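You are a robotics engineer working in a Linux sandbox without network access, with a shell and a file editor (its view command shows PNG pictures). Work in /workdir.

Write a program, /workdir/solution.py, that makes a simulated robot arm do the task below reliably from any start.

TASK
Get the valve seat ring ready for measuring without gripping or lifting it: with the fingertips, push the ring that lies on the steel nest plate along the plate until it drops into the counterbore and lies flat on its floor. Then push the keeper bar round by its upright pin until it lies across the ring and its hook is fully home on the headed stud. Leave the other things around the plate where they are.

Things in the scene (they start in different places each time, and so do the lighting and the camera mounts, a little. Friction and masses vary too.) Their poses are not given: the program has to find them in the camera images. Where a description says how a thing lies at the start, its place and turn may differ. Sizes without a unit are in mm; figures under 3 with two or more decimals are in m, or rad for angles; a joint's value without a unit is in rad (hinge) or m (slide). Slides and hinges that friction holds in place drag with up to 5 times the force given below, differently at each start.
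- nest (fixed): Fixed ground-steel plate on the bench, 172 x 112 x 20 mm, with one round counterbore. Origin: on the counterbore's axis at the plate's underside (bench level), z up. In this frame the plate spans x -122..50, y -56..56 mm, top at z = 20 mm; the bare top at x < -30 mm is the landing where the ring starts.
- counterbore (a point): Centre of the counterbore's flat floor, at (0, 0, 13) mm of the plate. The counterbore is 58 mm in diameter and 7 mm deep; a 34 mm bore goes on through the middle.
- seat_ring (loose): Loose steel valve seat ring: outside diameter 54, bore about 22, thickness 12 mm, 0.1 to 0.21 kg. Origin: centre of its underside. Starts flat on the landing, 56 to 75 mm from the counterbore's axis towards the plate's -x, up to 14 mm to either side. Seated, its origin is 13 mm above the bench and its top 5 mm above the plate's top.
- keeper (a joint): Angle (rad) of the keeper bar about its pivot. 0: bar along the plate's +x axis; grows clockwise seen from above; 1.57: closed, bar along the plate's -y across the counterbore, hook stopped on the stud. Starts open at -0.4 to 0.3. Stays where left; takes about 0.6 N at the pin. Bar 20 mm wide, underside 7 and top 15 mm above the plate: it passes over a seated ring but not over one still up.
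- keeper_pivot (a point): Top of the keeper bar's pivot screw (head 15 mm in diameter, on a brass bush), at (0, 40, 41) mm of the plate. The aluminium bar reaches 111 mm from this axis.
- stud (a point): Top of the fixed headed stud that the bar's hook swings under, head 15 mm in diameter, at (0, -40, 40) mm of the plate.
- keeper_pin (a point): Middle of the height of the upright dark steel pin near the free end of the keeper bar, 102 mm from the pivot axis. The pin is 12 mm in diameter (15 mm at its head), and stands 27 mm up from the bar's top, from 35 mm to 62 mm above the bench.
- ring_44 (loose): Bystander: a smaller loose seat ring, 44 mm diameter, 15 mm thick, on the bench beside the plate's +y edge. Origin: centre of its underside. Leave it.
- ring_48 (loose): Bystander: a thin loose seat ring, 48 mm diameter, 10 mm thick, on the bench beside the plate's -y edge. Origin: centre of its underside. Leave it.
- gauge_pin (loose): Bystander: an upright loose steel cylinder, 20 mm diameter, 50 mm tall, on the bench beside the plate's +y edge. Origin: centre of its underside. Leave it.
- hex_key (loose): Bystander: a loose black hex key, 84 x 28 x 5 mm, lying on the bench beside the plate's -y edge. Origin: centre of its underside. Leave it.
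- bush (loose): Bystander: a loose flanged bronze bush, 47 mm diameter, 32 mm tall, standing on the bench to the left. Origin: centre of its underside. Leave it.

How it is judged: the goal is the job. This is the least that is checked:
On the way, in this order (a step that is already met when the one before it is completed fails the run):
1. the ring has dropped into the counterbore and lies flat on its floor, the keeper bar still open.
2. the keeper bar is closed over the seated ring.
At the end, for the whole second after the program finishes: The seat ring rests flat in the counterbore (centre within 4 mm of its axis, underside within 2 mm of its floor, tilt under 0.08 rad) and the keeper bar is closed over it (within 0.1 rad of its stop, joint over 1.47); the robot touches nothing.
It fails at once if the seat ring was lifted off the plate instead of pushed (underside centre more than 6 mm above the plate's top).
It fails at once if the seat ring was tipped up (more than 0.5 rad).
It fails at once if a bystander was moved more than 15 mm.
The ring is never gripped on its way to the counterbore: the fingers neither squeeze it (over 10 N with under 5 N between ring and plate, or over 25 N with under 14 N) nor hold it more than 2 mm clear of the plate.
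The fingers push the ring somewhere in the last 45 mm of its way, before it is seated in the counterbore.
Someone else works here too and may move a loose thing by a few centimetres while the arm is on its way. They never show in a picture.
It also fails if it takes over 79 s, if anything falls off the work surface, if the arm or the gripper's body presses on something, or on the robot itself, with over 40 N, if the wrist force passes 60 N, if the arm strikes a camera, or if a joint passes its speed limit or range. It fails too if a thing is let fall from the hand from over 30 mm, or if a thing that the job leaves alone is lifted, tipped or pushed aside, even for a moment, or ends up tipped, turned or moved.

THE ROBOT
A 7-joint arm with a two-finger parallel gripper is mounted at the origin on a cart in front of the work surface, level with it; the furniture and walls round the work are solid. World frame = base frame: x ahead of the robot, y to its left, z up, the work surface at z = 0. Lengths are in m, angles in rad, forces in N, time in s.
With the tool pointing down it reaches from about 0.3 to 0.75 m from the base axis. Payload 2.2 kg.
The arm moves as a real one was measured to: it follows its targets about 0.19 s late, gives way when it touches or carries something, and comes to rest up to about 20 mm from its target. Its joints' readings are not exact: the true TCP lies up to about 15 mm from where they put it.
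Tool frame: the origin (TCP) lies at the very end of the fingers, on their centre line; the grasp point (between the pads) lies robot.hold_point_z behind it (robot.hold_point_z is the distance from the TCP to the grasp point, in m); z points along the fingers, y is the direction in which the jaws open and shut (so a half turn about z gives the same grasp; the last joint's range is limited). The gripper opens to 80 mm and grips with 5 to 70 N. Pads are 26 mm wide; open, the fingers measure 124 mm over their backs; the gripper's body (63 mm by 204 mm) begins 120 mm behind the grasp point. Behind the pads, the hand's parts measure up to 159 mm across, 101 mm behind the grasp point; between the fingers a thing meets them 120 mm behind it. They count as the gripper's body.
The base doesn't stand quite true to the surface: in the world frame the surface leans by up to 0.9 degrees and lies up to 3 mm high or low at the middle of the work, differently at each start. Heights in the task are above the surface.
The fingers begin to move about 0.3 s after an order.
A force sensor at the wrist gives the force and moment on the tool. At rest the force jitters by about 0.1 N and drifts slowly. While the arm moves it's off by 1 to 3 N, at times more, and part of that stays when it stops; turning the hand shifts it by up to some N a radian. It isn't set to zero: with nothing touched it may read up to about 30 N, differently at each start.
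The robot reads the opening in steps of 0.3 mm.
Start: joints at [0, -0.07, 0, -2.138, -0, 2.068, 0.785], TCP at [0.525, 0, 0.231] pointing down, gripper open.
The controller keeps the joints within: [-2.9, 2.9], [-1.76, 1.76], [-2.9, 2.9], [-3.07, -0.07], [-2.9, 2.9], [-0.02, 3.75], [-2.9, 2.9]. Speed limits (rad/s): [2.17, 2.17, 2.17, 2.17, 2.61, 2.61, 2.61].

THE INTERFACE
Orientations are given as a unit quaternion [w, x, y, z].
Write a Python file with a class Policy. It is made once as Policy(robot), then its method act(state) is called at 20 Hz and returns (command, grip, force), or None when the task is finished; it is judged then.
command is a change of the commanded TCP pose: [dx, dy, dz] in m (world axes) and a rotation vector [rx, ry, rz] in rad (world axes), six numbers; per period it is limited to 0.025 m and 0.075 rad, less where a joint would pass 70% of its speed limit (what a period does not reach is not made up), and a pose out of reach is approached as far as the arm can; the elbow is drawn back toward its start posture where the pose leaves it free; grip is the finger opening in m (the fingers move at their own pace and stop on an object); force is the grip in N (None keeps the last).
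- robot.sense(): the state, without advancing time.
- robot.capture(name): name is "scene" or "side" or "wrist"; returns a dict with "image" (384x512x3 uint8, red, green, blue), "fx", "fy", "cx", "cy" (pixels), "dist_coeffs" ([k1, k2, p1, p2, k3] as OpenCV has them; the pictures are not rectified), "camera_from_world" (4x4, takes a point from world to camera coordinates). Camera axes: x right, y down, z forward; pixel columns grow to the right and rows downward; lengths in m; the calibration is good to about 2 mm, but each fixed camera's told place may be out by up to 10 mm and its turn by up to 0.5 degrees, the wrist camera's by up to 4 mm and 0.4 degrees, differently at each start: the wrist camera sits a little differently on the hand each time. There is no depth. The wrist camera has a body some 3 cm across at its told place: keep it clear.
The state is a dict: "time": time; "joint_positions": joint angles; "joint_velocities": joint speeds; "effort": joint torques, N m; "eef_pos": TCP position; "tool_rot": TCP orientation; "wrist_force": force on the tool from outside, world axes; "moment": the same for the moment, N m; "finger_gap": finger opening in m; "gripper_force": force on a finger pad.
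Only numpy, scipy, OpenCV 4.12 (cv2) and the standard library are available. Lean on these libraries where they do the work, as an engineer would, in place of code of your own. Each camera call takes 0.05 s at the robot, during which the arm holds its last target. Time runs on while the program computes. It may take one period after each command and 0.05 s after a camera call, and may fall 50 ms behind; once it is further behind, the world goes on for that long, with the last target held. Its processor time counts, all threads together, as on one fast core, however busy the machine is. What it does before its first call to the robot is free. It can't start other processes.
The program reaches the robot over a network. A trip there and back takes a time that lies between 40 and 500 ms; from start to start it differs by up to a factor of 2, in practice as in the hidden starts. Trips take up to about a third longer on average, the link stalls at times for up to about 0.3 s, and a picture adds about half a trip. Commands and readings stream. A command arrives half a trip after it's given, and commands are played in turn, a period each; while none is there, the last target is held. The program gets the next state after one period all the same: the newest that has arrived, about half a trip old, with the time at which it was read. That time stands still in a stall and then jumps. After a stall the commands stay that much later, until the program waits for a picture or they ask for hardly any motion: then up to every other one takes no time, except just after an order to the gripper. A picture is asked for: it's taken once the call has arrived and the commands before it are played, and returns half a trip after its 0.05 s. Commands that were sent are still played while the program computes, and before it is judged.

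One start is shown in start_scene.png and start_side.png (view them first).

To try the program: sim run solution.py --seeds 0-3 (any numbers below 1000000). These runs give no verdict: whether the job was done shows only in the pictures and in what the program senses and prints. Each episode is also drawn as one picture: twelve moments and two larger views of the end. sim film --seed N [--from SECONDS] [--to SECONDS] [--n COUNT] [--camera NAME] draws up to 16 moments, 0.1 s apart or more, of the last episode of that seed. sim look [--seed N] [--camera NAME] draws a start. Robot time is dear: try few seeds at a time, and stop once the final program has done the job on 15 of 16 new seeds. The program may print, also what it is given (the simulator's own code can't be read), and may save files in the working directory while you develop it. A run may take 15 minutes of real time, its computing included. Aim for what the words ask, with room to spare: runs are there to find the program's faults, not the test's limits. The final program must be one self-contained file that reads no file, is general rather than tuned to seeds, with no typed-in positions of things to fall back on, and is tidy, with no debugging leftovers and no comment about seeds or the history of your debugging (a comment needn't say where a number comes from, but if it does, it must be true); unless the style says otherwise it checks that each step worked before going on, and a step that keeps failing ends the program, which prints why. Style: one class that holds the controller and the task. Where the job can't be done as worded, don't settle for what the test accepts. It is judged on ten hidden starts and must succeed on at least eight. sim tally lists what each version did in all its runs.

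View /workdir/start_scene.png

View /workdir/start_side.png

```bash
cd /workdir; ls -la; sim --help; nproc; python3 -c "import cv2,scipy,numpy;print(cv2.__version__,scipy.__version__,numpy.__version__)"
```

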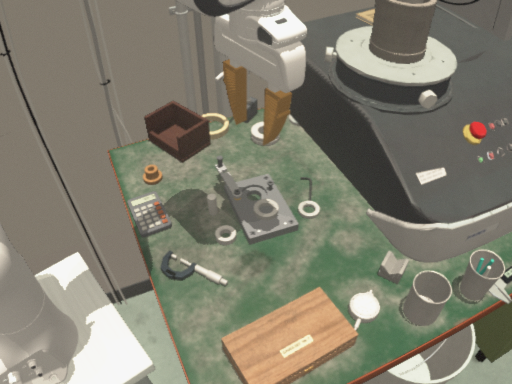

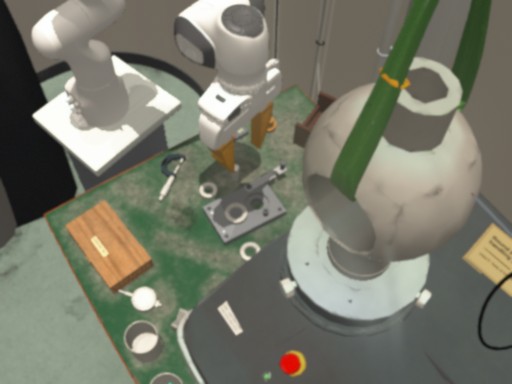

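```text
total 528
drwxr-xr-x  3 agent agent   4096 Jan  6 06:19 .
drwxr-xr-x 23 root  root    4096 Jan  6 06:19 ..
drwxr-xr-x  2 agent agent   4096 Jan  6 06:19 pics
-rw-r--r--  1 agent agent 294520 Jan  1  1970 start_scene.png
-rw-r--r--  1 agent agent 232790 Jan  1  1970 start_side.png
usage: sim [-h] {run,look,film,tally} ...

positional arguments:
  {run,look,film,tally}

options:
  -h, --help            show this help message and exit
4
4.12.0 1.16.1 2.3.5
```

```bash
cd /workdir; sim run --help; sim look --help; sim film --help; ls pics; sim look --seed 0 --camera wrist; sim look --seed 1; ls pics
```

```text
usage: sim run [-h] [--seeds SEEDS] [--film] program

positional arguments:
  program

options:
  -h, --help     show this help message and exit
  --seeds SEEDS
  --film
usage: sim look [-h] [--seed SEED] [--camera CAMERA]

options:
  -h, --help       show this help message and exit
  --seed SEED
  --camera CAMERA
usage: sim film [-h] [--seed SEED] [--from START] [--to STOP] [--n N]
                [--camera CAMERA]

options:
  -h, --help       show this help message and exit
  --seed SEED
  --from START
  --to STOP
  --n N
  --camera CAMERA
picture: /workdir/pics/look_1.png
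picture: /workdir/pics/look_2.png
look_1.png
look_2.png
```

View /workdir/pics/look_1.png

View /workdir/pics/look_2.png

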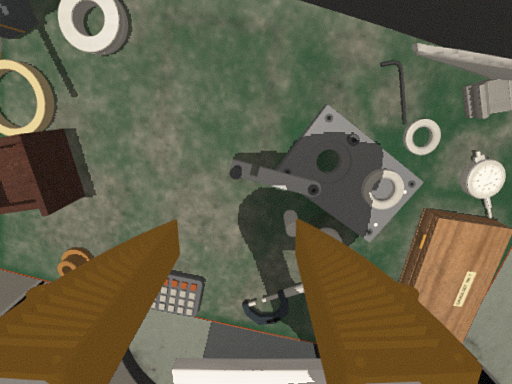

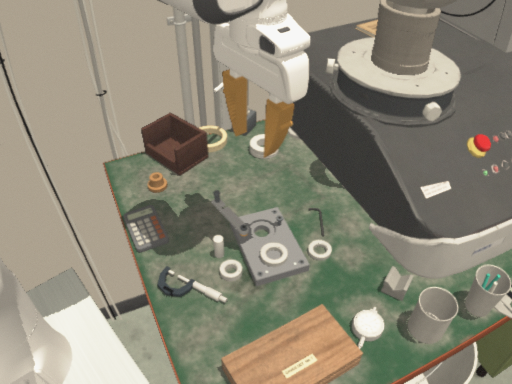

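```bash
cd /workdir; mkdir -p data; cat > grab.py <<'E'
import numpy as np, pickle, time, os
class Policy:
    def __init__(s, robot):
        s.r=robot
        print([a for a in dir(robot) if not a.startswith('_')], robot.hold_point_z)
    def act(s, st):
        d={'st':st}
        for n in ['scene','side','wrist']:
            d[n]=s.r.capture(n); print(n, s.r.sense()['time'])
        np.set_printoptions(precision=4,suppress=True)
        print(st)
        for n in ['scene','side','wrist']:
            print(n,{k:v for k,v in d[n].items() if k!='image'}, np.linalg.inv(d[n]['camera_from_world']))
        pickle.dump(d,open('data/start_%d.pkl'%int(time.time()*1000),'wb'))
        return None
E
time sim run grab.py --seeds 0-1; ls data
```

```text
seed 0: ran (2.28 s)
  peaks (forces smoothed over 0.04 s; joint_speed as a share of its limit): {'wrist_N': 0.05, 'joint_speed': 0.0}
  printed:
    ['PlanningError', 'capture', 'hold_point_z', 'sense'] 0.0189
    scene 0.2417
    side 0.5667
    wrist 0.8833
    {'time': 0.0, 'joint_positions': array([-0.    , -0.0614,  0.    , -2.1397, -0.    ,  2.0674,  0.785 ]), 'joint_velocities': array([-0.0011, -0.0008, -0.0009, -0.0013, -0.0002,  0.0021,  0.0005]), 'effort': array([ -0.2624, -29.5284,  -0.3008,  23.7297,   0.5562,   2.7145,
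             0.0167]), 'eef_pos': array([0.5232, 0.    , 0.2257]), 'tool_rot': array([ 0.    ,  1.    , -0.    , -0.0055]), 'wrist_force': array([  7.5208,  14.7096, -24.6548]), 'moment': array([ 0.255 , -0.2088, -0.0479]), 'gripper_force': 0.0, 'finger_gap': 0.080385}
    scene {'fx': 450.573933489785, 'fy': 450.573933489785, 'cx': 252.00834770535218, 'cy': 191.53508054323663, 'dist_coeffs': array([-0.1753,  0.    ,  0.    ,  0.    ,  0.    ]), 'camera_from_world': array([[ 0.7673, -0.6405, -0.0337, -0.3744],
           [-0.4538, -0.505 , -0.7342,  0.2891],
           [ 0.4532,  0.5786, -0.6781,  0.768 ],
           [ 0.    ,  0.    ,  0.    ,  1.    ]])} [[ 0.7673 -0.4538  0.4532  0.0703]
     [-0.6405 -0.505   0.5786 -0.5381]
     [-0.0337 -0.7342 -0.6781  0.7205]
     [ 0.      0.      0.      1.    ]]
    side {'fx': 550.9085631969051, 'fy': 550.9085631969051, 'cx': 252.2143063693809, 'cy': 187.14693885004382, 'dist_coeffs': array([-0.2364,  0.    ,  0.    ,  0.    ,  0.    ]), 'camera_from_world': array([[ 0.7859,  0.6183, -0.008 , -0.4169],
           [ 0.5134, -0.6597, -0.5488, -0.2097],
           [-0.3446,  0.4272, -0.8359,  1.5252],
           [ 0.    ,  0.    ,  0.    ,  1.    ]])} [[ 0.7859  0.5134 -0.3446  0.9609]
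     [ 0.6183 -0.6597  0.4272 -0.5321]
     [-0.008  -0.5488 -0.8359  1.1566]
     [ 0.      0.      0.      1.    ]]
    wrist {'fx': 290.9886951902478, 'fy': 290.9886951902478, 'cx': 261.2565360597551, 'cy': 193.042524105943, 'dist_coeffs': array([-0.0513,  0.    ,  0.    ,  0.    ,  0.    ]), 'camera_from_world': array([[-0.001 , -1.    , -0.0001, -0.0167],
           [-0.9604,  0.0009,  0.2787,  0.4672],
           [-0.2787,  0.0004, -0.9604,  0.5616],
           [ 0.    ,  0.    ,  0.    ,  1.    ]])} [[-0.001  -0.9604 -0.2787  0.6052]
     [-1.      0.0009  0.0004 -0.0174]
     [-0.0001  0.2787 -0.9604  0.4091]
     [ 0.      0.      0.      1.    ]]
seed 1: ran (2.16 s)
  peaks (forces smoothed over 0.04 s; joint_speed as a share of its limit): {'wrist_N': 0.05, 'joint_speed': 0.0}
  printed:
    ['PlanningError', 'capture', 'hold_point_z', 'sense'] 0.0189
    scene 0.1917
    side 0.4917
    wrist 0.7833
    {'time': 0.0, 'joint_positions': array([ 0.    , -0.0613,  0.    , -2.1397,  0.    ,  2.0675,  0.785 ]), 'joint_velocities': array([-0.0008, -0.0003,  0.0014,  0.0004,  0.0005,  0.001 ,  0.0006]), 'effort': array([ -0.0153, -29.1835,  -0.0295,  23.8546,   0.593 ,   2.753 ,
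             0.0152]), 'eef_pos': array([0.5232, 0.    , 0.2256]), 'tool_rot': array([-0.    ,  1.    ,  0.    , -0.0055]), 'wrist_force': array([  2.2609, -13.8415,  -6.3527]), 'moment': array([-0.0448,  0.0834, -0.2076]), 'gripper_force': 0.0, 'finger_gap': 0.080385}
    scene {'fx': 450.573933489785, 'fy': 450.573933489785, 'cx': 252.00834770535218, 'cy': 191.53508054323663, 'dist_coeffs': array([-0.1753,  0.    ,  0.    ,  0.    ,  0.    ]), 'camera_from_world': array([[ 0.7711, -0.6365, -0.0126, -0.3916],
           [-0.4417, -0.5206, -0.7306,  0.3075],
           [ 0.4585,  0.569 , -0.6826,  0.7431],
           [ 0.    ,  0.    ,  0.    ,  1.    ]])} [[ 0.7711 -0.4417  0.4585  0.097 ]
     [-0.6365 -0.5206  0.569  -0.512 ]
     [-0.0126 -0.7306 -0.6826  0.727 ]
     [ 0.      0.      0.      1.    ]]
    side {'fx': 550.9085631969051, 'fy': 550.9085631969051, 'cx': 252.2143063693809, 'cy': 187.14693885004382, 'dist_coeffs': array([-0.2364,  0.    ,  0.    ,  0.    ,  0.    ]), 'camera_from_world': array([[ 0.7645,  0.6444, -0.0189, -0.4038],
           [ 0.5374, -0.6532, -0.5334, -0.2434],
           [-0.356 ,  0.3976, -0.8457,  1.5544],
           [ 0.    ,  0.    ,  0.    ,  1.    ]])} [[ 0.7645  0.5374 -0.356   0.9929]
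     [ 0.6444 -0.6532  0.3976 -0.5169]
     [-0.0189 -0.5334 -0.8457  1.177 ]
     [ 0.      0.      0.      1.    ]]
    wrist {'fx': 290.9886951902478, 'fy': 290.9886951902478, 'cx': 261.2565360597551, 'cy': 193.042524105943, 'dist_coeffs': array([-0.0513,  0.    ,  0.    ,  0.    ,  0.    ]), 'camera_from_world': array([[-0.001 , -1.    , -0.0001, -0.0167],
           [-0.9604,  0.0009,  0.2787,  0.4672],
           [-0.2787,  0.0004, -0.9604,  0.5616],
           [ 0.    ,  0.    ,  0.    ,  1.    ]])} [[-0.001  -0.9604 -0.2787  0.6052]
     [-1.      0.0009  0.0004 -0.0174]
     [-0.0001  0.2787 -0.9604  0.4091]
     [ 0.      0.      0.      1.    ]]
2 run
start_1799216427975.pkl
start_1799216428149.pkl

real	0m4.495s
user	0m0.014s
sys	0m0.009s
```

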